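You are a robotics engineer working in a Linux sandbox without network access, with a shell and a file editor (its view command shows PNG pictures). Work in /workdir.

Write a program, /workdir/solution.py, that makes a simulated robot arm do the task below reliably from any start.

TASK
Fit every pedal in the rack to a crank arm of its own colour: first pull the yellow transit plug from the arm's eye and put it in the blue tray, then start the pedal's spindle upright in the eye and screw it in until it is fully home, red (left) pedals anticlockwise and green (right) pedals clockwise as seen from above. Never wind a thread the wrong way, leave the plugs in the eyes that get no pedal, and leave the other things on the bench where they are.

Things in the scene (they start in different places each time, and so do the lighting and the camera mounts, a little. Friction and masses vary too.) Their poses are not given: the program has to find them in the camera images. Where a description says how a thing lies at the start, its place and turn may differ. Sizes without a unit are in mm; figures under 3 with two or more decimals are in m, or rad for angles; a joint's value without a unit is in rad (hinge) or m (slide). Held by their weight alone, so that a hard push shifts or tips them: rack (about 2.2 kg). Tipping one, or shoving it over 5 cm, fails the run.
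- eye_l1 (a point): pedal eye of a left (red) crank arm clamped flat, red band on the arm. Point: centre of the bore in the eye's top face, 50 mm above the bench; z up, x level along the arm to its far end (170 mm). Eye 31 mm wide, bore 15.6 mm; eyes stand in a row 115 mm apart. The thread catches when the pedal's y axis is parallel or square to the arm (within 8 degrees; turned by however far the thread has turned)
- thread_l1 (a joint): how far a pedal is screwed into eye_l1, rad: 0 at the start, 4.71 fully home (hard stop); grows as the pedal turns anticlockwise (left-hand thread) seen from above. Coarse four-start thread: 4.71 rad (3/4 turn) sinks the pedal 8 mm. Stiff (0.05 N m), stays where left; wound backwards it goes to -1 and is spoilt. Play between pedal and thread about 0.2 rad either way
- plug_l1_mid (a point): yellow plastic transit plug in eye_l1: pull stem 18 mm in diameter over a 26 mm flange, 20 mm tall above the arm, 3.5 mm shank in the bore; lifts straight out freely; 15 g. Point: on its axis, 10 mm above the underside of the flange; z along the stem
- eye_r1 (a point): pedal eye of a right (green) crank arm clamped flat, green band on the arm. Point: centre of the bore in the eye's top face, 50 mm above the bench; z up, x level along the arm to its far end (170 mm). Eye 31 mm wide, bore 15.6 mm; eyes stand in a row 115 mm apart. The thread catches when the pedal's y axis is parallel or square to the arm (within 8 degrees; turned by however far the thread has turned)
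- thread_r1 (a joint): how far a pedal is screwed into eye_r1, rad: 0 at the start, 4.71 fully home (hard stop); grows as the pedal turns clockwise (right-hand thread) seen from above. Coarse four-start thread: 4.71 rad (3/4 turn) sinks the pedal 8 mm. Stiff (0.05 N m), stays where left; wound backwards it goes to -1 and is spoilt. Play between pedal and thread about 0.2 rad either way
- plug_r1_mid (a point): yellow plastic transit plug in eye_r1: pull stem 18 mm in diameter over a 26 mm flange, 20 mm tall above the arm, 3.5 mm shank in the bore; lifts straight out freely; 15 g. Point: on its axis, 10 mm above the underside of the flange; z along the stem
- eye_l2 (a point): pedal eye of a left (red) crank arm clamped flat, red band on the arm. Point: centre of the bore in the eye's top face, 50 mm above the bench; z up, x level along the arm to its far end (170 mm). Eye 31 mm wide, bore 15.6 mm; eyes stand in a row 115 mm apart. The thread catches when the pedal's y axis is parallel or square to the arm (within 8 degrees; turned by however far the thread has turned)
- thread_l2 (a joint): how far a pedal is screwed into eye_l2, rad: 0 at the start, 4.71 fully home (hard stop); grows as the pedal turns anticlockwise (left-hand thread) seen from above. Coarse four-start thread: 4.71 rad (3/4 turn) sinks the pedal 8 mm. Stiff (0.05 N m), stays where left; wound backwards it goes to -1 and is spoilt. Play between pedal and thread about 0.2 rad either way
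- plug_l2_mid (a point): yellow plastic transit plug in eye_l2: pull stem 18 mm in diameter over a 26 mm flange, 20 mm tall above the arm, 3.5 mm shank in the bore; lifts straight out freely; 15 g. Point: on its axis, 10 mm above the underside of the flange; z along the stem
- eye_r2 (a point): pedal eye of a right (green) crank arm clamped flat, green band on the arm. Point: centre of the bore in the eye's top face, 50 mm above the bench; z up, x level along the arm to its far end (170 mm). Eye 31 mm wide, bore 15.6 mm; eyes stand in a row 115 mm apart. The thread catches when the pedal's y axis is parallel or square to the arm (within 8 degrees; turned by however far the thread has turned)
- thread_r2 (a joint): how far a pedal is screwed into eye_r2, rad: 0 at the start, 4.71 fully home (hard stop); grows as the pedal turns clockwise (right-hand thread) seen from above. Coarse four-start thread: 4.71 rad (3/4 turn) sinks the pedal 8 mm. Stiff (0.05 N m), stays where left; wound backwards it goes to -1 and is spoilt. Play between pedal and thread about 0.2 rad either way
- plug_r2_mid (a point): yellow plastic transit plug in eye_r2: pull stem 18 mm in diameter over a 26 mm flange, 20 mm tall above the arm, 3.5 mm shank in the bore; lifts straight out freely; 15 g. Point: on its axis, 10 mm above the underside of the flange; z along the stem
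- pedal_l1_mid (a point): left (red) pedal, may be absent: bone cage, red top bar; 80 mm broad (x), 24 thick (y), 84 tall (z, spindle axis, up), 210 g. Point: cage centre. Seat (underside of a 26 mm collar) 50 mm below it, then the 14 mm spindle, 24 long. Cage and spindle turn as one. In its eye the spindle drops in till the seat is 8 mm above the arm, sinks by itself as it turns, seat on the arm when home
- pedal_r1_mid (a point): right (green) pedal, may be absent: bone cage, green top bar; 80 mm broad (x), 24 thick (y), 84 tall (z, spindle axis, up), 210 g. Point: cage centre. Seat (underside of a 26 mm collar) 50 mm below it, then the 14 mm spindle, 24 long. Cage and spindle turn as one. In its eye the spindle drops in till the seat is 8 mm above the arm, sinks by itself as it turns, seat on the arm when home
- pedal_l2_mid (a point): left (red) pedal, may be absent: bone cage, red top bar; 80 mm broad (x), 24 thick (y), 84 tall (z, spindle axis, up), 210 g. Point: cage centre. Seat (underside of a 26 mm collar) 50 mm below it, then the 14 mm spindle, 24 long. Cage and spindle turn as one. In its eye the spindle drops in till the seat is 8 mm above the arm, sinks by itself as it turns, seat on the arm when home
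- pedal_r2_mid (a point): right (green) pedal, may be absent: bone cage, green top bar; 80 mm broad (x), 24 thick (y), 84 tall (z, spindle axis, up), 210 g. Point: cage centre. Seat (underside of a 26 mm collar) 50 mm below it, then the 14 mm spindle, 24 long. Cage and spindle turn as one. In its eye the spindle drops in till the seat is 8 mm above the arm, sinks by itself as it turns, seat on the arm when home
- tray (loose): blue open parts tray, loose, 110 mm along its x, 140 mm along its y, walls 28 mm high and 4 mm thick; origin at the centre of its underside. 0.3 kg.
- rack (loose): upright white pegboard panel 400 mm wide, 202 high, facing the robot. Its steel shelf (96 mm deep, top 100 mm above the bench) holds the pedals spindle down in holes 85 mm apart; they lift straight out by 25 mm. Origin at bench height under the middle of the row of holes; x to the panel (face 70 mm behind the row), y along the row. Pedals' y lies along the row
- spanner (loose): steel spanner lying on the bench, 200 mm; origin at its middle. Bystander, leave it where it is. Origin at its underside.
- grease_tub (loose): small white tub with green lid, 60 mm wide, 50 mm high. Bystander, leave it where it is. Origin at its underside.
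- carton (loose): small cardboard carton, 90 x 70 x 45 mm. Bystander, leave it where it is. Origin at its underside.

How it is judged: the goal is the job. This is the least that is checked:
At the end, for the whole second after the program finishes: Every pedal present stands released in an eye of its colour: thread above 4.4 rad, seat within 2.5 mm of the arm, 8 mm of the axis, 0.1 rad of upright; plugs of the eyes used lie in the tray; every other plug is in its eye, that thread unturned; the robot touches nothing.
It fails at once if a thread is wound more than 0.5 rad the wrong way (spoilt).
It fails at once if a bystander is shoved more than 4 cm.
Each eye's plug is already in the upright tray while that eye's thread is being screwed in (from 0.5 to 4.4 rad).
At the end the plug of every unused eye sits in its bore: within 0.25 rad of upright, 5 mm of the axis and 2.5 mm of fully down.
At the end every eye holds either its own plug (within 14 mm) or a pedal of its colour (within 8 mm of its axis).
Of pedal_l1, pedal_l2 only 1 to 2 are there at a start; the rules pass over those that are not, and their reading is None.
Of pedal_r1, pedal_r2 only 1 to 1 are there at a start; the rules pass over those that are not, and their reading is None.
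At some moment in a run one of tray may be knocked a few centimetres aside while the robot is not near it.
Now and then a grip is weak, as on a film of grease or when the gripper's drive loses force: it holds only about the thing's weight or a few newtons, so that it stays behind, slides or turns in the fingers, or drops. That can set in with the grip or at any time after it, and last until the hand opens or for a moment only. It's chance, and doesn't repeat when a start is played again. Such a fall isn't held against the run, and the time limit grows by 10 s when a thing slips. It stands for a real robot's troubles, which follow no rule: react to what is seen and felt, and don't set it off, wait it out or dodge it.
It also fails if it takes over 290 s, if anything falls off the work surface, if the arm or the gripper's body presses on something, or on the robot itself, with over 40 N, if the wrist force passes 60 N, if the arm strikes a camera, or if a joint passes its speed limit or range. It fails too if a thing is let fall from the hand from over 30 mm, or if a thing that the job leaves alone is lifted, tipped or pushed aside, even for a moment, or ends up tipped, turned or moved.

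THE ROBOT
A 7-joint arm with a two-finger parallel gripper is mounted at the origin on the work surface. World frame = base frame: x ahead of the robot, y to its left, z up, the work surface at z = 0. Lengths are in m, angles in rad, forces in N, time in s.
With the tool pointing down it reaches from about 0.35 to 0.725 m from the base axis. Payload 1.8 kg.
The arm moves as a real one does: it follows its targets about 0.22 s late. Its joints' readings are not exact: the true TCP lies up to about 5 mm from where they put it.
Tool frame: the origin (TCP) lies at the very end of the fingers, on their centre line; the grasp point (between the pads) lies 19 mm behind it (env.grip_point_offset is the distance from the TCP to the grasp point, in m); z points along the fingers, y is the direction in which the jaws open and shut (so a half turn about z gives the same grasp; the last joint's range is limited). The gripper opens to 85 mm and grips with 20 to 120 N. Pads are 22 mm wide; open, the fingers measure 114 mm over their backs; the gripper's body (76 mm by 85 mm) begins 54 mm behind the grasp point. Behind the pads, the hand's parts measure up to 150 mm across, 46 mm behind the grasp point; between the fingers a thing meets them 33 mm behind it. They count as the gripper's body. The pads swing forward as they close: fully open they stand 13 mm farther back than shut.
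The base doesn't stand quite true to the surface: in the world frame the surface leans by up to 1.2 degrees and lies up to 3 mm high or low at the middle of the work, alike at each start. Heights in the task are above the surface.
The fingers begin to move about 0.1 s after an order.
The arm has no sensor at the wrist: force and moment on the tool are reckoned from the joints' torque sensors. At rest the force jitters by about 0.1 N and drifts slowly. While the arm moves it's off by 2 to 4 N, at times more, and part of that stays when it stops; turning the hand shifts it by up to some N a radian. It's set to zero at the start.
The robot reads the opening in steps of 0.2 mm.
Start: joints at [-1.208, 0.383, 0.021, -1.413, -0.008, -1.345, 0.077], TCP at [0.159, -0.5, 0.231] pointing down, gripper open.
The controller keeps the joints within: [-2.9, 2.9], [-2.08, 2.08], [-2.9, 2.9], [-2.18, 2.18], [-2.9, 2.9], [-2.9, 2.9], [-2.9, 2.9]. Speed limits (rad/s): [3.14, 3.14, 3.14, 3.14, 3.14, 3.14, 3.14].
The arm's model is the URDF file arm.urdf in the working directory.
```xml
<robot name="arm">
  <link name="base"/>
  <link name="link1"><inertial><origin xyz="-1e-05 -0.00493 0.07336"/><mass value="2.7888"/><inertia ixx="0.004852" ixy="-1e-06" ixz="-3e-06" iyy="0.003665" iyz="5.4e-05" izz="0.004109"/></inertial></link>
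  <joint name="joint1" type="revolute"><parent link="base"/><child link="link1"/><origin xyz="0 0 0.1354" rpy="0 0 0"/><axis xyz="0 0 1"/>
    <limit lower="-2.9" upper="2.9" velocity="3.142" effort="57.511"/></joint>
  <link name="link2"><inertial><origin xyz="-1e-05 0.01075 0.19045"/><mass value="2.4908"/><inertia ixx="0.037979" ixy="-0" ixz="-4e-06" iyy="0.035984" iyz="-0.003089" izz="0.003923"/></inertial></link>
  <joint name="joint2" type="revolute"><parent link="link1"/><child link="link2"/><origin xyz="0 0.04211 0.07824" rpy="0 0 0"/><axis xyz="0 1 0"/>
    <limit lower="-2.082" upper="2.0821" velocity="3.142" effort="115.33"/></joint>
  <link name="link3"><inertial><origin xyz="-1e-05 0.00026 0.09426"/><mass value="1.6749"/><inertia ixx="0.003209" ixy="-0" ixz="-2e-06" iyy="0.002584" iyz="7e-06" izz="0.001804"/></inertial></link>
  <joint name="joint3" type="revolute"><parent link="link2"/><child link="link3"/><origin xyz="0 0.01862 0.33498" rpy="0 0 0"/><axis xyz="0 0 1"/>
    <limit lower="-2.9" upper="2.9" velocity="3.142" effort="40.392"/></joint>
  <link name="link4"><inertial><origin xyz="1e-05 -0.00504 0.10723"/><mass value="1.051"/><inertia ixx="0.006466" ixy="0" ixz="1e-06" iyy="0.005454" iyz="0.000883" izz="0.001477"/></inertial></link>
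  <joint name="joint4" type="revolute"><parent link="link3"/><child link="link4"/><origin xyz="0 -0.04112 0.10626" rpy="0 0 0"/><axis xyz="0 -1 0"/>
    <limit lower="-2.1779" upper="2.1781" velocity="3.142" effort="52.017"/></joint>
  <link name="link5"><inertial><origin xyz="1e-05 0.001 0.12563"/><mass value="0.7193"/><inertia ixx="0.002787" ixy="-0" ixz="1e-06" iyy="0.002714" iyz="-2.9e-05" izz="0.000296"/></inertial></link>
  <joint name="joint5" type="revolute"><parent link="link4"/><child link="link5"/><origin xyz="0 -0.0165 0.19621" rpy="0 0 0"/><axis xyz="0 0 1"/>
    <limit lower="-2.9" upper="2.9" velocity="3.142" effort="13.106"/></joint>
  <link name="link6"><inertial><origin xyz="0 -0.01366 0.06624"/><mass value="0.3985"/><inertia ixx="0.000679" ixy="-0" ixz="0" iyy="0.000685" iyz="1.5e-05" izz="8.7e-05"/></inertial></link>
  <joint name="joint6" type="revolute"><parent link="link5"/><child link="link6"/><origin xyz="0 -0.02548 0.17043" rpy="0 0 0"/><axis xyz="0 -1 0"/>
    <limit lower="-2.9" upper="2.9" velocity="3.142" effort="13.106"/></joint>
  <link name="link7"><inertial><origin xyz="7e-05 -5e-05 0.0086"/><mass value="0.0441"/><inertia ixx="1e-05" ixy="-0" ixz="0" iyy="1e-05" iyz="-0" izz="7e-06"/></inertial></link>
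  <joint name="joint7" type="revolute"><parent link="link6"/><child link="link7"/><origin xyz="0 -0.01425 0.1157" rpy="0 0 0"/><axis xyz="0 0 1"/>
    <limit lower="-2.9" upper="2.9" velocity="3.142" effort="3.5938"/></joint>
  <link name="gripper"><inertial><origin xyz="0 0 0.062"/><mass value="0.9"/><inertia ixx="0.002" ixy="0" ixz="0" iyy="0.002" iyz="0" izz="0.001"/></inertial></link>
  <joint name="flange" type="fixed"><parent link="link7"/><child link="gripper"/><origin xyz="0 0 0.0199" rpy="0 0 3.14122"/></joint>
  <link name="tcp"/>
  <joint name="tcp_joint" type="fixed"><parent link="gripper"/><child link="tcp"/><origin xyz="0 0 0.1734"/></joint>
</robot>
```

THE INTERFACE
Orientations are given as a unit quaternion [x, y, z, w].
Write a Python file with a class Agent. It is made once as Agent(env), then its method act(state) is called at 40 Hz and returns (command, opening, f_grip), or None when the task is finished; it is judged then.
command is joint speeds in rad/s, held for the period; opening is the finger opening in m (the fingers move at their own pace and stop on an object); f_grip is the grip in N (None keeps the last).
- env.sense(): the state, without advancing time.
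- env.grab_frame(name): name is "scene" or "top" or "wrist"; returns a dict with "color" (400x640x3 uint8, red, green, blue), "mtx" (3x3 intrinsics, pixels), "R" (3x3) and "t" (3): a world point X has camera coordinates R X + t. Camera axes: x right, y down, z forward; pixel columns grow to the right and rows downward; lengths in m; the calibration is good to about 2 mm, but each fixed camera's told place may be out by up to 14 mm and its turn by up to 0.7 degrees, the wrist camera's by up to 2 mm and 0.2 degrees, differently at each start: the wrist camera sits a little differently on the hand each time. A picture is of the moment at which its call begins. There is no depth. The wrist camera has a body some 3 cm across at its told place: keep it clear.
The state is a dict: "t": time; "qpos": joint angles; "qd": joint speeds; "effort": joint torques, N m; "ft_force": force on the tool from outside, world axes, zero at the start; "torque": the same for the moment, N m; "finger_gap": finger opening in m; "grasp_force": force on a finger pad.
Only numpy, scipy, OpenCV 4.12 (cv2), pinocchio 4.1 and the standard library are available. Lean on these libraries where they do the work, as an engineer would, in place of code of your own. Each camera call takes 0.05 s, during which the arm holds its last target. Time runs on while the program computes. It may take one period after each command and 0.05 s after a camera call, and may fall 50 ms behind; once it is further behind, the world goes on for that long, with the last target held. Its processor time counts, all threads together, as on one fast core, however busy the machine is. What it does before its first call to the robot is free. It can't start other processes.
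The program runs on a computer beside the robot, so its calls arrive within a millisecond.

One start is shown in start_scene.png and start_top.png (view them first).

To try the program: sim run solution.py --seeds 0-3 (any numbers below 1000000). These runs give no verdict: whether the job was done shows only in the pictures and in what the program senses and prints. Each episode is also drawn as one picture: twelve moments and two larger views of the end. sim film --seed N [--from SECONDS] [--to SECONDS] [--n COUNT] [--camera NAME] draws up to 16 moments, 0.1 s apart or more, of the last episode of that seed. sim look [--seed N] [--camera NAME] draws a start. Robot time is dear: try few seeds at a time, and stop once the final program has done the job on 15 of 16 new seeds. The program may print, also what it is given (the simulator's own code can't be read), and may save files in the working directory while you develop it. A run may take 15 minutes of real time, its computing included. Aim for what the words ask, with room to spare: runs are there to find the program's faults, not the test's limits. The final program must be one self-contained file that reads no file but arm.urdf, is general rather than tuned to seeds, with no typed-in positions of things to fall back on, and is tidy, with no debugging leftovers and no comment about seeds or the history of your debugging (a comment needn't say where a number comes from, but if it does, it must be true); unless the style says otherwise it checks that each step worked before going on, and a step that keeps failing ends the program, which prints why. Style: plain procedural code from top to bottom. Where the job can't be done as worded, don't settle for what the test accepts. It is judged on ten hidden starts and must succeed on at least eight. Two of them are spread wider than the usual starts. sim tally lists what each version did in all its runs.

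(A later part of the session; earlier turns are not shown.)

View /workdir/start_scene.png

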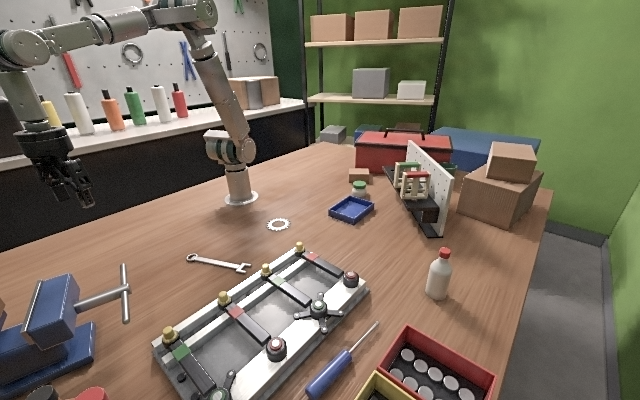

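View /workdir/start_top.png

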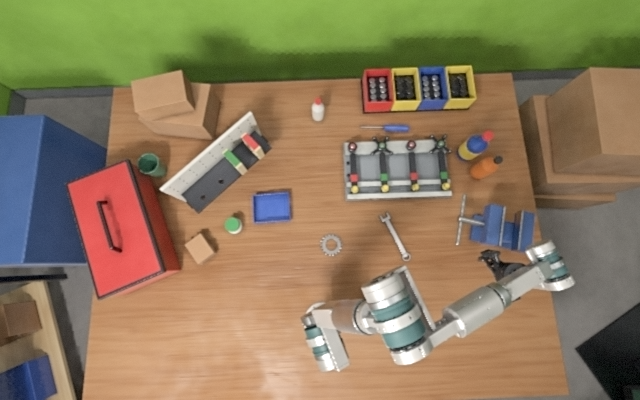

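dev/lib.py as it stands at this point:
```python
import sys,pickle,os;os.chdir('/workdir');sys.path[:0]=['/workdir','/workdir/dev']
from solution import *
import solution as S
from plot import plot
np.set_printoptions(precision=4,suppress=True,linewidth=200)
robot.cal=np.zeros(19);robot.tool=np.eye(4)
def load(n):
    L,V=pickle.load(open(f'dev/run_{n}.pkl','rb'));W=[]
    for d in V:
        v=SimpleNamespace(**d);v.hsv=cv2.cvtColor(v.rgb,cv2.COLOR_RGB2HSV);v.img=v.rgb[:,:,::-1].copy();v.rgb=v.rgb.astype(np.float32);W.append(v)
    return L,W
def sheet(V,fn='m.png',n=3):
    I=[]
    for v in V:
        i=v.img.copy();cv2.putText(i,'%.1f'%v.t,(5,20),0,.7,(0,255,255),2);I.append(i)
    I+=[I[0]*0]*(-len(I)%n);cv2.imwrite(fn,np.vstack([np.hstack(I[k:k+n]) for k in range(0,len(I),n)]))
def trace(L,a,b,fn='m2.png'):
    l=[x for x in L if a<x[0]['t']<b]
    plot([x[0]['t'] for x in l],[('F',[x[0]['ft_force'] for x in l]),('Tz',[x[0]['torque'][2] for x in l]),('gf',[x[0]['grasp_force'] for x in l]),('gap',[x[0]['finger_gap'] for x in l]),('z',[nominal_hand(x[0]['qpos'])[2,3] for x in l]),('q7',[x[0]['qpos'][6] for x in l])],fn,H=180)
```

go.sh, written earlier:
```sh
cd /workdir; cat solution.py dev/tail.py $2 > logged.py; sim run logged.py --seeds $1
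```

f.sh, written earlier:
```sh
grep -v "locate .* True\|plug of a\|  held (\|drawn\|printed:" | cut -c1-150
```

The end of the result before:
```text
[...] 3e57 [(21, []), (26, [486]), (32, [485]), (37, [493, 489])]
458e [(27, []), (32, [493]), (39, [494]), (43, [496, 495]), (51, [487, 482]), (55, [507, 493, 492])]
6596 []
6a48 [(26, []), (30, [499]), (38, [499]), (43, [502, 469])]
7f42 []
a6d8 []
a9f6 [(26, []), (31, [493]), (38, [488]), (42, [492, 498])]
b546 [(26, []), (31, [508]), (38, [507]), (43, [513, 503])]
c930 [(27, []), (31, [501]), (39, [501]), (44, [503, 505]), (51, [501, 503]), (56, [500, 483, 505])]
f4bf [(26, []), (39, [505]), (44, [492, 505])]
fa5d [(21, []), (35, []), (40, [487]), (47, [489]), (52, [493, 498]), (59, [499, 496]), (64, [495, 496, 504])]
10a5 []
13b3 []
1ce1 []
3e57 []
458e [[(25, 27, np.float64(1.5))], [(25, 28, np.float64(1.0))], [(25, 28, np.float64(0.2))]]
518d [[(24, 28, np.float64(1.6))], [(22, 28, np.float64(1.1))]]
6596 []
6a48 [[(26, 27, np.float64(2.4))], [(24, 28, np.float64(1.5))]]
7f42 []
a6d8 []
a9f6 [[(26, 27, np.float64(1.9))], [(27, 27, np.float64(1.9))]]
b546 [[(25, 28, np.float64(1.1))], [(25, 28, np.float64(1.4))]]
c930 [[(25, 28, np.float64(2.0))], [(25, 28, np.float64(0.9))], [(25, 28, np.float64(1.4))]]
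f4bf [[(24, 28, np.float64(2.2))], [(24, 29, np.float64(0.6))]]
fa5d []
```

```bash
cd /workdir && cat dev/d1.py; bash dev/go.sh 14-14 dev/d1.py > dev/o2.txt; bash dev/f.sh < dev/o2.txt; cp pics/film_*_14.png /tmp/f14.png; cp pics/film_*_109.png /tmp/f109.png
```

View /tmp/f14.png

View /tmp/f109.png

```text
DROP={'pedal':.2}

# ---- development: open the hand in mid carry
_B=Agent
class Agent(_B):
    n=0;until=0;done=set()
    def act(s,st):
        r=_B.act(s,st)
        if r is None: return r
        p=hand_pose(np.array(st['qpos']))[:3,3]
        kind='pedal' if robot.grip>50 else 'plug'
        if robot.held_gap is None: s.p0=p
        elif kind in DROP and kind not in s.done and np.linalg.norm(p[:2]-s.p0[:2])>DROP[kind]:
            s.done.add(kind);s.until=st['t']+.35;s.g=gap();print('   INJECT',kind,p)
        if st['t']<s.until: return r[0],min(.085,s.g+.004),r[2]
        return r
seed 14: ran (1.4 s, 0.05 s of it while the program computed)
  peaks (forces smoothed over 0.04 s; joint_speed as a share of its limit): {'wrist_N': 0.61, 'joint_speed': 0.01}
    0.0 giving up: the top camera does not show the cranks, the pedals and the tray
    0.0 dev/run_63b2.pkl [0. 0. 0. 0. 0. 0. 0. 0. 0. 0. 0. 0. 0. 0. 0. 0. 0. 0. 0.]
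1 run
cp: cannot stat 'pics/film_*_14.png': No such file or directory
```

```text
The path /tmp/f14.png does not exist. Please provide a valid path.
```

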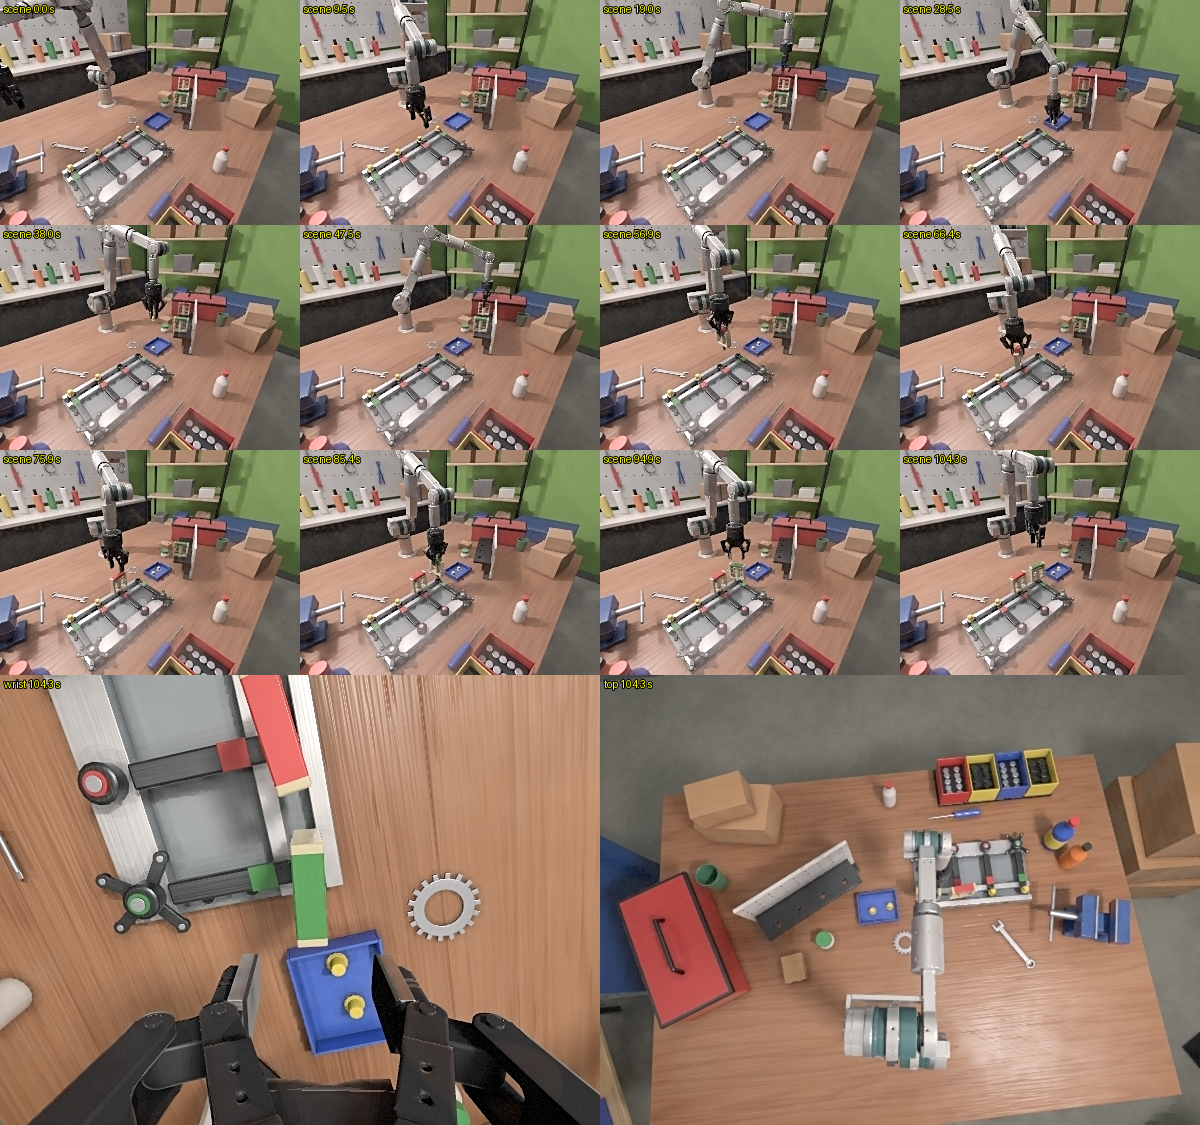

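```bash
cd /workdir && cat > dev/t22.py <<'EOF'
from lib import *
L,V=load(sys.argv[1]);v=V[0]
print(find_row(v),find_tray(v),[ (g.colour,g.at) for g in find_pedals(v,.016)])
print('plugs',plugs_in(v,.058));print(bands_in(v,False));print(bands_in(v,True))
for c,z in (('blue',.028),('red',.192),('green',.192)):
  for pale in (0,1):
    print(c,pale,[(p.xy.round(3).tolist(),round(p.length,3),round(p.width,3),round(p.fill,2)) for p in patches(v,c,z,pale) if p.length>.04 and np.linalg.norm(p.xy)<.8])
cv2.imwrite('m.png',cv2.resize(v.img,None,fx=2,fy=2,interpolation=cv2.INTER_CUBIC))
EOF
python dev/t22.py 63b2
```

View /workdir/m.png

```text
[ 0.4544 -0.236   0.0678] [0.4238 0.1331 0.     3.3878] []
plugs [array([ 0.4445, -0.1751]), array([ 0.4428, -0.0659]), array([ 0.4595, -0.2961]), array([ 0.4659, -0.4061]), array([0.5564, 0.6153]), array([ 1.0627, -1.1458]), array([ 1.0611, -1.1172]), array([ 1.0623, -1.0932]), array([ 1.0581, -0.9657]), array([1.044 , 0.2245]), array([1.0371, 0.6833]), array([1.0399, 0.7224]), array([1.0392, 0.7525]), array([1.0365, 0.7884]), array([1.0368, 0.8144]), array([1.0364, 0.8551]), array([1.0361, 0.9061]), array([1.0358, 0.9337]), array([1.0353, 1.0259]), array([1.0333, 1.1167])]
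[array([ 0.4971, -0.1795]), array([ 0.5128, -0.405 ]), array([ 0.6764, -0.6633]), array([ 0.8664, -0.0431]), array([0.2882, 0.2981]), array([ 0.5071, -0.2893]), array([ 0.491 , -0.0651]), array([1.0769, 0.0983]), array([ 1.0859, -0.0083]), array([ 1.0963, -0.0814]), array([1.098 , 0.0103]), array([1.0987, 0.2083]), array([1.0668, 1.0209]), array([1.1056, 0.2422]), array([1.1017, 0.2665]), array([1.1004, 0.4603]), array([ 1.1294, -0.0391]), array([1.0973, 0.5505]), array([1.127 , 0.0423]), array([1.1101, 0.3711]), array([1.1144, 0.6072]), array([1.1067, 1.1131]), array([1.1057, 1.3099]), array([1.1403, 0.5781]), array([1.1393, 1.0641]), array([1.1405, 1.1496]), array([ 1.2587, -0.5505]), array([1.2288, 0.4171]), array([ 1.2654, -0.111 ])]
[array([ 0.3537, -0.7307]), array([ 0.4989, -0.1738]), array([ 0.5154, -0.4038]), array([ 0.6764, -0.6633]), array([ 0.8663, -0.0436]), array([ 0.4939, -0.0622]), array([1.0769, 0.0983]), array([ 1.0859, -0.0083]), array([ 1.0963, -0.0814]), array([1.098 , 0.0103]), array([1.0987, 0.2083]), array([1.0668, 1.0209]), array([1.1056, 0.2422]), array([1.1017, 0.2665]), array([1.1004, 0.4603]), array([ 1.1294, -0.0391]), array([1.0973, 0.5505]), array([1.127 , 0.0423]), array([1.1101, 0.3711]), array([1.1144, 0.6072]), array([1.1067, 1.1131]), array([1.1057, 1.3099]), array([1.1403, 0.5781]), array([1.1393, 1.0641]), array([1.1405, 1.1496]), array([ 1.2587, -0.5505]), array([1.2288, 0.4171]), array([ 1.2654, -0.111 ])]
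blue 0 [([0.32, -0.683], 0.232, 0.154, 0.73), ([0.424, 0.133], 0.142, 0.129, 0.87), ([0.725, -0.294], 0.102, 0.041, 0.71)]
blue 1 [([0.32, -0.682], 0.234, 0.156, 0.76), ([0.424, 0.133], 0.144, 0.13, 0.86), ([0.725, -0.294], 0.104, 0.042, 0.82)]
red 0 [([0.47, 0.253], 0.082, 0.044, 0.56), ([0.382, 0.55], 0.392, 0.056, 0.76), ([0.348, 0.681], 0.413, 0.217, 0.92)]
red 1 [([0.481, -0.354], 0.041, 0.032, 0.76), ([0.47, 0.253], 0.082, 0.044, 0.56), ([0.358, 0.657], 0.415, 0.268, 0.91)]
green 0 [([0.281, 0.265], 0.048, 0.046, 0.83), ([0.474, -0.253], 0.04, 0.031, 0.68), ([0.45, 0.335], 0.077, 0.052, 0.49)]
green 1 [([0.282, 0.26], 0.057, 0.048, 0.76), ([0.475, -0.255], 0.049, 0.039, 0.59), ([0.446, 0.333], 0.083, 0.053, 0.55)]
```

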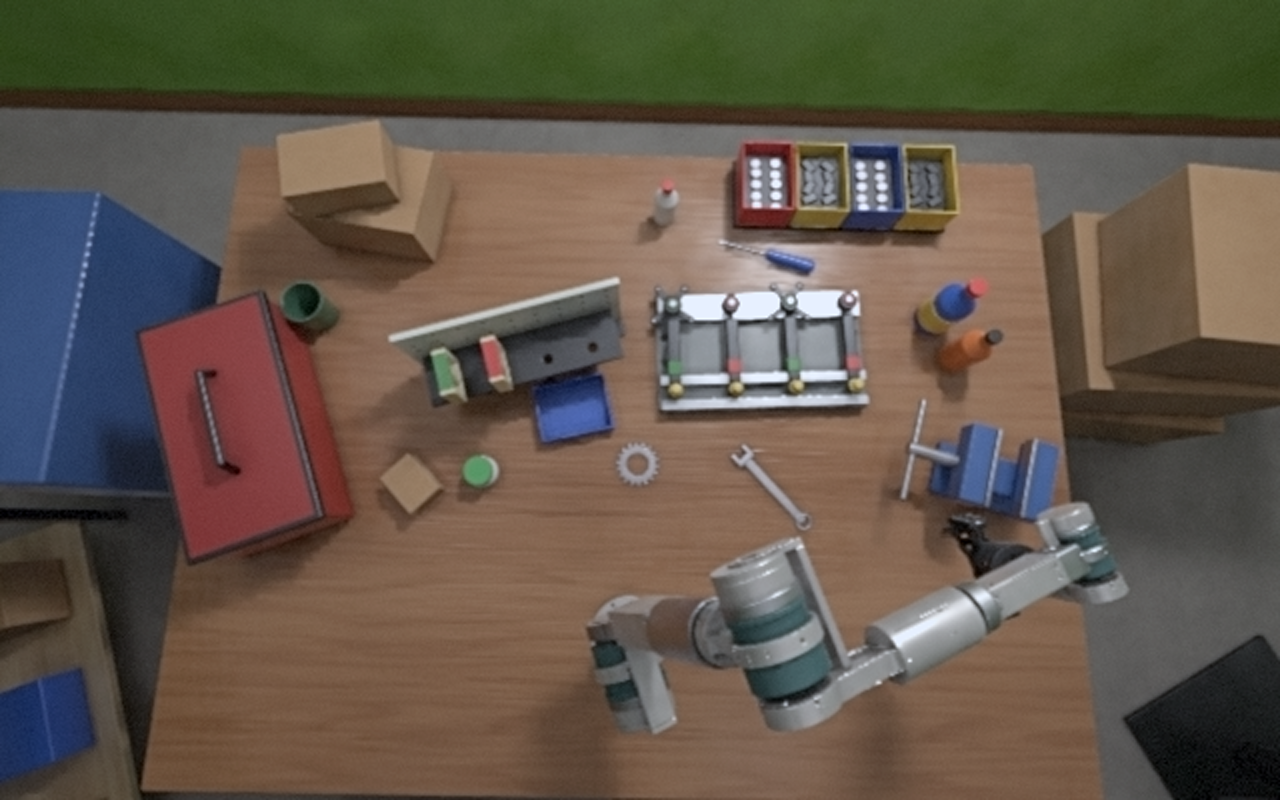

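```bash
cd /workdir && time sim look --seed 14 --camera top; python - <<'EOF'
import cv2,glob,os
f=max(glob.glob('/workdir/pics/look_*.png'),key=os.path.getmtime);i=cv2.imread(f);print(f,i.shape)
import pickle,numpy as np
L,V=pickle.load(open('/workdir/dev/run_63b2.pkl','rb'));print(V[0]['K'],V[0]['told'])
a=V[0]['rgb'][:,:,::-1]
cv2.imwrite('/workdir/m.png',cv2.resize(np.hstack([cv2.resize(i,(640,400))[120:280,170:450],a[120:280,170:450]]),None,fx=3,fy=3,interpolation=cv2.INTER_NEAREST))
for g in glob.glob('/workdir/dev/run_????.pkl'):
    V=pickle.load(open(g,'rb'))[1];print(g[-8:-4],V[0]['K'][0,0].round(1),V[0]['told'][:3,3].round(3),V[0]['told'][:3,2].round(3))
EOF
```

View /workdir/m.png

```text
picture: /workdir/pics/look_11.png
/workdir/pics/look_11.png (400, 640, 3)
[[318.79665587   0.         318.94873755]
 [  0.         318.79665587 196.23265058]
 [  0.           0.           1.        ]] [[ 0.02743044 -0.98385593  0.17684763  0.22816948]
 [-0.9994663  -0.03013305 -0.01261411  0.01869662]
 [ 0.01773942 -0.17640724 -0.98415741  1.24491176]
 [ 0.          0.          0.          1.        ]]
13b3 318.8 [0.197 0.    1.244] [ 0.215  0.01  -0.977]
3e57 318.8 [ 0.232 -0.     1.241] [ 0.194 -0.01  -0.981]
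458e 318.8 [0.214 0.016 1.252] [ 0.218 -0.012 -0.976]
1ce1 318.8 [1.89e-01 1.00e-03 1.23e+00] [ 0.226  0.013 -0.974]
10a5 318.8 [0.208 0.024 1.234] [ 0.205 -0.026 -0.979]
b546 318.8 [0.233 0.012 1.256] [ 0.191 -0.001 -0.982]
6596 318.8 [0.213 0.028 1.258] [ 0.213 -0.028 -0.977]
a6d8 318.8 [0.194 0.015 1.244] [ 0.215  0.001 -0.977]
c930 318.8 [0.213 0.02  1.237] [ 0.205 -0.017 -0.979]
f4bf 318.8 [0.23  0.017 1.246] [ 0.193 -0.032 -0.981]
7f42 318.8 [2.210e-01 1.000e-03 1.229e+00] [ 0.206 -0.009 -0.978]
6a48 318.8 [ 0.236 -0.002  1.255] [ 0.168 -0.007 -0.986]
518d 318.8 [ 0.204 -0.015  1.248] [ 0.209  0.011 -0.978]
fa5d 318.8 [0.225 0.012 1.257] [ 0.18   0.    -0.984]
a9f6 318.8 [0.201 0.004 1.258] [ 0.203  0.008 -0.979]
63b2 318.8 [0.228 0.019 1.245] [ 0.177 -0.013 -0.984]

real	0m0.238s
user	0m0.022s
sys	0m0.011s
```

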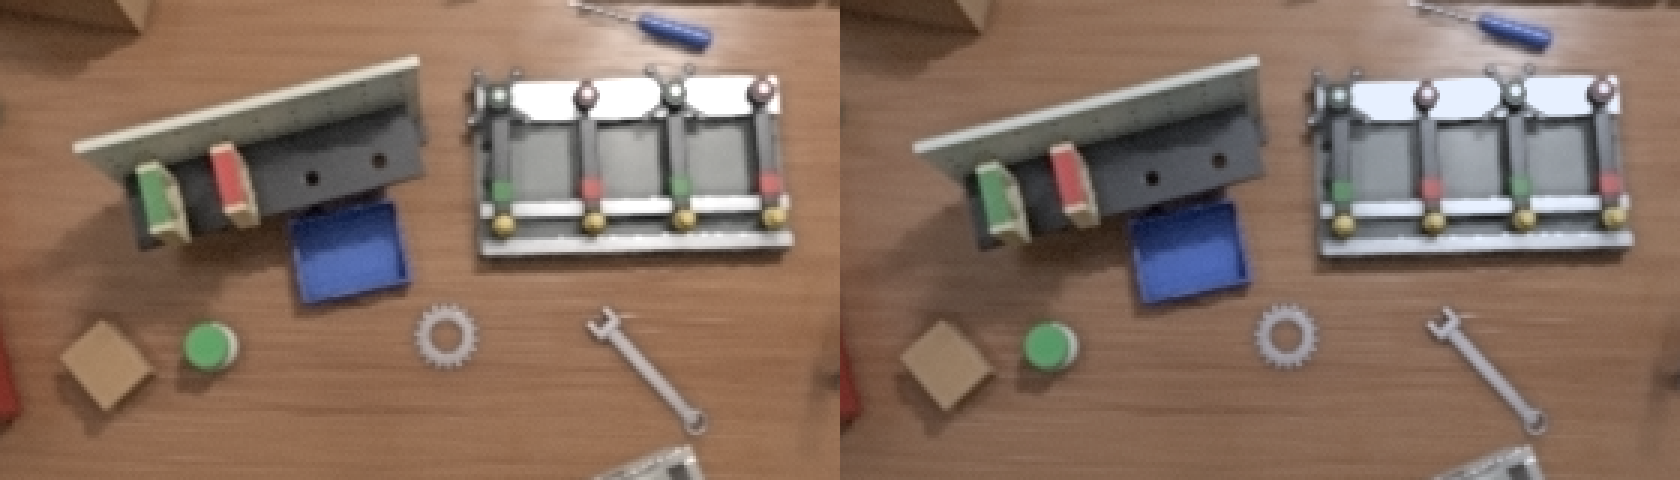

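```bash
cd /workdir && mkdir -p dev/tops && for s in 14 $(seq 200 299); do f=$(sim look --seed $s --camera top | sed -n 's/picture: //p'); [ -z "$f" ] && break; mv $f dev/tops/$s.png; done; ls dev/tops | wc -l
cat > dev/t23.py <<'EOF'
from lib import *
import glob
K=np.array([[318.8,0,319.5],[0,318.8,199.5],[0,0,1]])
z=np.array([.2,0,-.98]);z/=np.linalg.norm(z);x=np.array([0,-1.,0]);told=np.eye(4);told[:3,:3]=np.c_[x,np.cross(z,x),z];told[:3,3]=.215,.01,1.245
def top(s):
    robot.gains={}
    rgb=white_balance('top',cv2.imread(f'dev/tops/{s}.png')[:,:,::-1])
    return SimpleNamespace(rgb=rgb,hsv=cv2.cvtColor(rgb.astype(np.uint8),cv2.COLOR_RGB2HSV),K=K,told=told,mount=None)
seeds=sorted(int(os.path.basename(g)[:-4]) for g in glob.glob('dev/tops/*.png'))
if __name__=='__main__':
  for s in seeds:
    v=top(s);row=find_row(v);tr=find_tray(v)
    g=[find_pedals(v,.016),find_pedals(v,.025),find_pedals(v,.025,True)]
    G=g[0] or g[1] or g[2]
    b=[(round(p.width*1e3),round(p.length*1e3)) for p in patches(v,'blue',.028) if tr is not None and np.linalg.norm(p.xy-tr[:2])<.02]
    print(s,None if row is None else row.round(2),None if tr is None else (tr[:2].round(2),b),[len(x) for x in g],[(p.colour[0],*p.at[[0,1,3]].round(2).tolist()) for p in G])
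EOF
python dev/t23.py
```

```text
101
14 [ 0.48 -0.23  0.04] None [0, 0, 0] []
200 [ 0.59 -0.12  0.09] (array([0.39, 0.17]), [(116, 143)]) [1, 1, 0] [('r', 0.47, 0.34, 0.53)]
201 [ 0.5  -0.23  0.08] (array([0.41, 0.07]), [(112, 140)]) [1, 2, 1] [('g', 0.52, 0.12, 0.36)]
202 [ 0.44 -0.2   0.1 ] (array([0.46, 0.22]), [(117, 142)]) [2, 2, 1] [('r', 0.63, 0.33, 0.79), ('g', 0.57, 0.4, 0.85)]
203 [ 0.43 -0.3  -0.  ] (array([0.5 , 0.07]), [(115, 143)]) [3, 3, 2] [('r', 0.59, 0.23, 0.52), ('r', 0.64, 0.16, 0.68), ('g', 0.47, 0.35, 0.78)]
204 [ 0.4  -0.21 -0.03] (array([0.48, 0.09]), [(108, 142)]) [2, 2, 1] [('r', 0.63, 0.31, 0.72), ('g', 0.57, 0.37, 0.76)]
205 [ 0.4  -0.3  -0.07] (array([0.47, 0.06]), [(108, 144)]) [3, 5, 3] [('r', 0.6, 0.32, 0.4), ('r', 0.65, 0.16, 0.45), ('g', 0.63, 0.24, 0.32)]
206 [ 0.41 -0.3   0.  ] (array([0.37, 0.2 ]), [(119, 142)]) [2, 2, 3] [('r', 0.5, 0.28, 0.57), ('g', 0.46, 0.36, 0.62)]
207 [ 0.46 -0.26  0.03] (array([0.45, 0.11]), [(118, 144)]) [3, 3, 2] [('r', 0.52, 0.24, 0.39), ('r', 0.58, 0.09, 0.38), ('g', 0.55, 0.17, 0.38)]
208 [ 0.49 -0.25 -0.03] (array([0.52, 0.09]), [(119, 145)]) [3, 3, 3] [('r', 0.65, 0.18, 0.28), ('r', 0.68, 0.1, 0.3), ('g', 0.58, 0.34, 0.56)]
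209 None (array([0.47, 0.2 ]), [(111, 142)]) [2, 2, 1] [('r', 0.51, 0.43, 1.0), ('g', 0.56, 0.36, 0.7)]
210 [ 0.54 -0.27  0.09] (array([0.43, 0.1 ]), [(112, 145)]) [2, 2, 0] [('r', 0.64, 0.12, 0.57), ('g', 0.54, 0.25, 0.55)]
211 [ 0.44 -0.16 -0.04] (array([0.47, 0.15]), [(115, 143)]) [1, 2, 0] [('r', 0.59, 0.2, 0.51)]
212 [ 0.41 -0.32 -0.03] (array([0.44, 0.08]), [(113, 142)]) [2, 2, 2] [('r', 0.63, 0.17, 0.38), ('g', 0.59, 0.24, 0.44)]
213 [ 0.47 -0.23  0.08] (array([0.48, 0.21]), [(115, 149)]) [1, 1, 2] [('g', 0.5, 0.34, 0.56)]
214 None (array([0.48, 0.05]), [(113, 142)]) [1, 1, 2] [('r', 0.64, 0.11, 0.16)]
215 [ 0.46 -0.22  0.13] (array([0.47, 0.24]), [(109, 142)]) [2, 2, 1] [('r', 0.46, 0.6, 0.43), ('r', 0.65, 0.27, 0.61)]
216 [ 0.52 -0.1  -0.01] (array([0.47, 0.24]), [(114, 144)]) [1, 1, 3] [('g', 0.66, 0.18, 0.4)]
217 [ 0.48 -0.23  0.01] (array([0.49, 0.21]), [(119, 144)]) [2, 2, 2] [('r', 0.58, 0.25, 0.44), ('g', 0.51, 0.41, 0.37)]
218 [ 0.5  -0.28  0.02] (array([0.55, 0.05]), [(114, 138)]) [2, 2, 2] [('r', 0.69, 0.24, 0.13), ('g', 0.68, 0.32, 0.16)]
219 [ 0.52 -0.25  0.13] (array([0.48, 0.1 ]), [(115, 142)]) [3, 3, 3] [('r', 0.54, 0.41, 0.6), ('r', 0.67, 0.2, 0.52), ('g', 0.59, 0.34, 0.61)]
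220 [ 0.51 -0.32 -0.03] (array([0.46, 0.05]), [(113, 139)]) [3, 3, 3] [('r', 0.57, 0.34, 0.04), ('r', 0.58, 0.17, 0.04), ('g', 0.58, 0.09, 0.09)]
221 [ 0.5  -0.1   0.03] (array([0.51, 0.22]), [(112, 139)]) [3, 3, 2] [('r', 0.52, 0.47, 0.47), ('r', 0.55, 0.38, 0.49), ('g', 0.63, 0.24, 0.54)]
222 [ 0.44 -0.27 -0.  ] (array([0.51, 0.04]), [(111, 145)]) [2, 2, 1] [('r', 0.51, 0.33, 0.58), ('g', 0.64, 0.11, 0.51)]
223 [ 0.49 -0.27 -0.06] (array([0.5, 0.1]), [(115, 138)]) [2, 2, 1] [('r', 0.59, 0.2, 0.17), ('g', 0.58, 0.29, 0.27)]
224 [ 0.52 -0.18 -0.06] (array([0.42, 0.21]), [(110, 145)]) [1, 1, 2] [('r', 0.59, 0.38, 0.24)]
225 [ 0.54 -0.28  0.05] (array([0.49, 0.06]), [(113, 146)]) [2, 3, 2] [('r', 0.49, 0.3, 0.48), ('g', 0.53, 0.22, 0.4)]
226 [ 0.49 -0.29 -0.  ] (array([0.45, 0.03]), [(111, 141)]) [2, 3, 3] [('r', 0.61, 0.03, -0.02), ('g', 0.61, 0.1, -0.1)]
227 None (array([0.4 , 0.25]), [(112, 145)]) [3, 3, 4] [('r', 0.59, 0.36, 0.59), ('r', 0.63, 0.29, 0.55), ('g', 0.68, 0.22, 0.56)]
228 [ 0.53 -0.17 -0.03] (array([0.52, 0.16]), [(113, 147)]) [3, 3, 3] [('r', 0.56, 0.35, 0.4), ('r', 0.6, 0.28, 0.4), ('g', 0.49, 0.52, 0.49)]
229 [ 0.44 -0.27 -0.1 ] (array([0.47, 0.17]), [(118, 141)]) [3, 3, 3] [('r', 0.56, 0.38, 0.74), ('r', 0.67, 0.25, 0.68), ('g', 0.62, 0.31, 0.62)]
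230 [ 0.5  -0.21  0.14] (array([0.46, 0.19]), [(113, 140)]) [2, 2, 2] [('r', 0.64, 0.24, 0.57), ('g', 0.54, 0.38, 0.72)]
231 [ 0.48 -0.22 -0.17] (array([0.47, 0.18]), [(111, 142)]) [2, 3, 4] [('r', 0.67, 0.1, 0.15), ('g', 0.66, 0.19, 0.16)]
232 [ 0.46 -0.29 -0.03] (array([0.47, 0.2 ]), [(113, 141)]) [2, 2, 1] [('r', 0.57, 0.28, 0.6), ('g', 0.52, 0.35, 0.55)]
233 [ 0.56 -0.26  0.12] (array([0.48, 0.12]), [(116, 140)]) [2, 2, 1] [('r', 0.49, 0.33, 0.52), ('g', 0.62, 0.11, 0.34)]
234 [ 0.54 -0.19 -0.06] (array([0.49, 0.13]), [(120, 144)]) [2, 2, 2] [('r', 0.66, 0.2, 0.4), ('g', 0.63, 0.28, 0.5)]
235 [ 0.4  -0.22 -0.04] (array([0.52, 0.17]), [(112, 144)]) [2, 2, 2] [('r', 0.49, 0.39, 0.77), ('g', 0.6, 0.27, 0.74)]
236 [ 0.46 -0.22  0.  ] (array([0.43, 0.19]), [(112, 143)]) [3, 3, 1] [('r', 0.46, 0.43, 0.64), ('r', 0.62, 0.23, 0.63), ('g', 0.56, 0.3, 0.64)]
237 [ 0.39 -0.27 -0.15] (array([0.45, 0.21]), [(117, 144)]) [3, 3, 2] [('r', 0.67, 0.33, 0.3), ('r', 0.75, 0.09, 0.3), ('g', 0.7, 0.25, 0.31)]
238 [ 0.44 -0.28 -0.03] (array([0.43, 0.09]), [(115, 147)]) [4, 4, 5] [('r', 0.26, 0.49, 0.38), ('r', 0.54, 0.25, 0.79), ('r', 0.61, 0.2, 0.85), ('g', 0.48, 0.31, 0.83)]
239 [ 0.52 -0.31  0.  ] (array([0.46, 0.05]), [(117, 142)]) [3, 3, 4] [('r', 0.57, 0.4, 0.76), ('r', 0.67, 0.26, 0.61), ('g', 0.72, 0.2, 0.61)]
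240 [ 0.44 -0.22  0.09] (array([0.42, 0.27]), [(116, 139)]) [2, 2, 1] [('r', 0.51, 0.26, 0.44), ('g', 0.46, 0.42, 0.38)]
241 [ 0.5  -0.28 -0.  ] (array([0.46, 0.1 ]), [(117, 143)]) [3, 3, 2] [('r', 0.58, 0.26, 0.09), ('r', 0.58, 0.17, 0.21), ('g', 0.58, 0.09, 0.09)]
242 [ 0.42 -0.28 -0.16] (array([0.46, 0.03]), [(112, 143)]) [3, 3, 1] [('r', 0.56, 0.2, 0.55), ('r', 0.61, 0.13, 0.52), ('g', 0.65, 0.05, 0.51)]
243 [ 0.49 -0.25  0.07] (array([0.45, 0.23]), [(115, 142)]) [2, 2, 2] [('r', 0.56, 0.4, 0.54), ('g', 0.6, 0.33, 0.59)]
244 [ 0.54 -0.17  0.02] (array([0.44, 0.18]), [(117, 141)]) [3, 4, 3] [('r', 0.49, 0.33, 0.72), ('r', 0.59, 0.19, 0.62), ('g', 0.54, 0.26, 0.67)]
245 [ 0.53 -0.21 -0.11] (array([0.44, 0.1 ]), [(111, 142)]) [2, 3, 2] [('r', 0.46, 0.38, 0.84), ('g', 0.52, 0.33, 0.81)]
246 [ 0.45 -0.23  0.02] (array([0.51, 0.09]), [(118, 146)]) [2, 3, 1] [('r', 0.51, 0.21, 0.64), ('g', 0.4, 0.33, 0.71)]
247 [ 0.48 -0.21  0.07] (array([0.42, 0.2 ]), [(116, 142)]) [3, 4, 2] [('r', 0.46, 0.6, 0.9), ('r', 0.5, 0.37, 0.64), ('g', 0.61, 0.14, 0.29)]
248 [ 0.44 -0.27 -0.08] (array([0.53, 0.09]), [(119, 142)]) [2, 2, 1] [('r', 0.65, 0.14, 0.03), ('g', 0.64, 0.22, 0.26)]
249 [ 0.51 -0.22 -0.07] (array([0.48, 0.1 ]), [(114, 141)]) [1, 1, 1] [('r', 0.55, 0.33, 0.79)]
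250 [ 0.53 -0.25  0.11] (array([0.48, 0.11]), [(120, 146)]) [3, 3, 2] [('r', 0.56, 0.32, 0.72), ('r', 0.66, 0.19, 0.67), ('g', 0.62, 0.26, 0.7)]
251 [ 0.43 -0.25 -0.06] (array([0.5 , 0.08]), [(115, 156)]) [3, 3, 2] [('r', 0.47, 0.35, 0.4), ('r', 0.54, 0.19, 0.41), ('g', 0.5, 0.27, 0.41)]
252 [ 0.51 -0.12  0.02] (array([0.41, 0.23]), [(112, 144)]) [2, 2, 2] [('r', 0.63, 0.22, 0.54), ('g', 0.57, 0.29, 0.69)]
253 [ 0.49 -0.12  0.01] (array([0.38, 0.21]), [(109, 141)]) [2, 2, 2] [('r', 0.64, 0.3, 0.65), ('g', 0.54, 0.43, 0.79)]
254 [ 0.5  -0.12 -0.11] (array([0.41, 0.2 ]), [(112, 141)]) [0, 1, 3] [('r', 0.5, -0.15, 0.05)]
255 [ 0.51 -0.16 -0.14] (array([0.45, 0.14]), [(117, 141)]) [2, 3, 2] [('r', 0.55, 0.33, 0.22), ('g', 0.54, 0.41, 0.11)]
256 [ 0.49 -0.23 -0.01] (array([0.48, 0.08]), [(111, 141)]) [3, 3, 2] [('r', 0.56, 0.32, 0.61), ('r', 0.61, 0.25, 0.59), ('g', 0.71, 0.12, 0.5)]
257 [ 0.48 -0.21  0.12] (array([0.42, 0.09]), [(111, 142)]) [3, 3, 3] [('r', 0.47, 0.42, 0.1), ('r', 0.51, 0.25, 0.18), ('g', 0.52, 0.17, 0.12)]
258 [ 0.38 -0.27 -0.14] (array([0.43, 0.17]), [(117, 142)]) [2, 2, 2] [('r', 0.55, 0.3, 0.0), ('g', 0.55, 0.13, -0.03)]
259 [ 0.44 -0.22  0.11] (array([0.4 , 0.23]), [(117, 148)]) [2, 2, 2] [('r', 0.49, 0.3, 0.6), ('g', 0.57, 0.15, 0.51)]
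260 [ 0.5  -0.15  0.03] (array([0.52, 0.18]), [(115, 140)]) [3, 3, 2] [('r', 0.6, 0.41, 0.55), ('r', 0.67, 0.26, 0.49), ('g', 0.63, 0.33, 0.52)]
261 [ 0.53 -0.07 -0.05] (array([0.37, 0.23]), [(112, 147)]) [2, 2, 2] [('r', 0.57, 0.35, 0.86), ('g', 0.51, 0.4, 0.98)]
262 [ 0.49 -0.27  0.04] (array([0.5 , 0.07]), [(121, 142)]) [3, 3, 2] [('r', 0.63, 0.2, 0.32), ('r', 0.66, 0.12, 0.22), ('g', 0.6, 0.28, 0.41)]
263 [ 0.44 -0.28  0.11] (array([0.46, 0.07]), [(113, 142)]) [3, 3, 1] [('r', 0.49, 0.45, 0.74), ('r', 0.66, 0.26, 0.53), ('g', 0.55, 0.39, 0.69)]
264 [ 0.43 -0.23 -0.14] (array([0.39, 0.23]), [(112, 146)]) [1, 1, 1] [('r', 0.56, 0.23, 0.45)]
265 [ 0.52 -0.22  0.06] (array([0.37, 0.26]), [(111, 138)]) [2, 2, 3] [('r', 0.5, 0.29, 0.57), ('g', 0.46, 0.36, 0.55)]
266 [ 0.52 -0.3  -0.01] (array([0.44, 0.05]), [(110, 141)]) [1, 1, 1] [('g', 0.51, 0.33, 0.54)]
267 [ 0.48 -0.24 -0.08] (array([0.47, 0.17]), [(116, 144)]) [2, 2, 3] [('r', 0.59, 0.13, 0.17), ('g', 0.57, 0.22, -0.02)]
268 [ 0.44 -0.11  0.04] (array([0.47, 0.23]), [(115, 141)]) [3, 3, 3] [('r', 0.58, 0.36, 0.3), ('r', 0.63, 0.2, 0.14), ('g', 0.6, 0.28, 0.33)]
269 [ 0.5  -0.22  0.13] (array([0.44, 0.1 ]), [(109, 138)]) [2, 2, 3] [('r', 0.55, 0.22, 0.63), ('r', 0.59, 0.15, 0.66)]
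270 [ 0.51 -0.07 -0.01] (array([0.44, 0.24]), [(118, 144)]) [2, 2, 1] [('r', 0.57, 0.29, 0.58), ('g', 0.48, 0.43, 0.46)]
271 [ 0.46 -0.28 -0.03] (array([0.41, 0.16]), [(116, 144)]) [1, 2, 1] [('g', 0.51, 0.19, 0.09)]
272 [ 0.5  -0.22  0.13] (array([0.51, 0.1 ]), [(112, 140)]) [2, 2, 2] [('r', 0.58, 0.34, 0.66), ('g', 0.64, 0.28, 0.54)]
273 [ 0.54 -0.23  0.19] (array([0.47, 0.08]), [(113, 138)]) [3, 3, 3] [('r', 0.61, 0.32, 0.64), ('r', 0.66, 0.25, 0.38), ('g', 0.56, 0.38, 0.66)]
274 [ 0.5  -0.3   0.11] (array([0.43, 0.23]), [(117, 146)]) [3, 3, 3] [('r', 0.55, 0.36, 0.1), ('r', 0.56, 0.27, 0.12), ('g', 0.54, 0.45, 0.08)]
275 [ 0.5  -0.21 -0.05] (array([0.44, 0.22]), [(118, 146)]) [1, 2, 0] [('g', 0.51, 0.35, 0.68)]
276 [ 0.53 -0.13  0.17] (array([0.36, 0.23]), [(112, 143)]) [3, 3, 1] [('r', 0.1, 0.57, 2.05), ('r', 0.39, 0.39, 0.72), ('g', 0.54, 0.19, 0.53)]
277 [ 0.46 -0.22 -0.08] (array([0.49, 0.18]), [(110, 142)]) [3, 3, 3] [('r', 0.61, 0.37, 0.47), ('r', 0.72, 0.15, 0.47), ('g', 0.65, 0.29, 0.46)]
278 [ 0.52 -0.17  0.06] (array([0.4 , 0.13]), [(113, 141)]) [3, 3, 3] [('r', 0.66, 0.25, 0.5), ('r', 0.69, 0.18, 0.49), ('g', 0.62, 0.33, 0.49)]
279 [ 0.51 -0.28  0.  ] (array([0.43, 0.05]), [(117, 143)]) [2, 2, 1] [('r', 0.51, 0.24, 0.2), ('r', 0.54, 0.07, 0.13)]
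280 [ 0.44 -0.2   0.01] (array([0.51, 0.15]), [(110, 140)]) [2, 2, 1] [('r', 0.55, 0.38, 0.7), ('g', 0.64, 0.24, 0.53)]
281 [ 0.51 -0.25  0.04] (array([0.52, 0.07]), [(116, 139)]) [3, 3, 2] [('r', 0.6, 0.38, 0.09), ('r', 0.61, 0.3, 0.23), ('g', 0.63, 0.13, 0.13)]
282 [ 0.44 -0.19 -0.03] (array([0.43, 0.11]), [(115, 141)]) [2, 3, 1] [('r', 0.49, 0.3, 0.35), ('g', 0.52, 0.22, 0.38)]
283 [ 0.47 -0.06  0.05] (array([0.35, 0.23]), [(111, 143)]) [1, 1, 1] [('g', 0.66, 0.26, 0.62)]
284 [ 0.41 -0.33  0.09] (array([0.44, 0.08]), [(109, 141)]) [0, 1, 2] [('r', 0.52, 0.43, 0.4)]
285 [ 0.52 -0.1  -0.21] (array([0.47, 0.24]), [(117, 142)]) [2, 2, 1] [('r', 0.6, 0.38, 0.69), ('g', 0.69, 0.24, 0.57)]
286 [ 0.39 -0.28 -0.12] (array([0.5 , 0.12]), [(115, 144)]) [2, 2, 2] [('r', 0.65, 0.14, 0.22), ('g', 0.6, 0.39, 0.32)]
287 [ 0.5  -0.26  0.07] (array([0.46, 0.2 ]), [(116, 144)]) [2, 2, 2] [('r', 0.63, 0.32, 0.52), ('g', 0.59, 0.4, 0.66)]
288 [ 0.52 -0.06  0.22] (array([0.35, 0.23]), [(113, 141)]) [1, 1, 2] [('r', 0.48, 0.45, 0.79)]
289 [ 0.49 -0.18  0.06] (array([0.46, 0.23]), [(114, 141)]) [2, 2, 2] [('r', 0.53, 0.38, 0.78), ('r', 0.59, 0.32, 0.78)]
290 [ 0.47 -0.09 -0.1 ] (array([0.45, 0.23]), [(112, 144)]) [2, 2, 2] [('r', 0.61, 0.21, 0.27), ('g', 0.55, 0.45, 0.28)]
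291 [ 0.48 -0.14 -0.08] (array([0.49, 0.2 ]), [(114, 140)]) [3, 3, 3] [('r', 0.5, 0.42, 0.74), ('r', 0.55, 0.36, 0.71), ('g', 0.61, 0.3, 0.77)]
292 [ 0.48 -0.23  0.05] (array([0.44, 0.14]), [(113, 142)]) [3, 3, 2] [('r', 0.57, 0.26, 0.21), ('r', 0.6, 0.1, 0.27), ('g', 0.58, 0.18, 0.2)]
293 [ 0.43 -0.1  -0.1 ] (array([0.37, 0.23]), [(117, 145)]) [2, 2, 1] [('r', 0.63, 0.27, 0.63), ('g', 0.49, 0.47, 0.73)]
294 [ 0.54 -0.16 -0.06] (array([0.42, 0.19]), [(114, 144)]) [2, 2, 2] [('r', 0.63, 0.34, 0.27), ('g', 0.61, 0.43, 0.18)]
295 [ 0.47 -0.27  0.11] (array([0.49, 0.12]), [(112, 142)]) [1, 1, 1] [('r', 0.36, 0.38, 1.0)]
296 [ 0.51 -0.25 -0.06] (array([0.47, 0.07]), [(111, 138)]) [2, 2, 2] [('r', 0.67, 0.15, 0.19), ('g', 0.65, 0.23, 0.34)]
297 [ 0.42 -0.2   0.01] (array([0.46, 0.13]), [(114, 142)]) [3, 3, 1] [('r', 0.57, 0.35, 0.44), ('r', 0.66, 0.11, 0.2), ('g', 0.6, 0.27, 0.38)]
298 [ 0.51 -0.23  0.14] (array([0.46, 0.1 ]), [(115, 140)]) [2, 2, 2] [('r', 0.63, 0.27, 0.71), ('g', 0.69, 0.21, 0.87)]
299 [ 0.45 -0.29 -0.08] (array([0.5 , 0.03]), [(116, 141)]) [2, 2, 2] [('r', 0.63, 0.1, 0.31), ('g', 0.58, 0.25, 0.4)]
```

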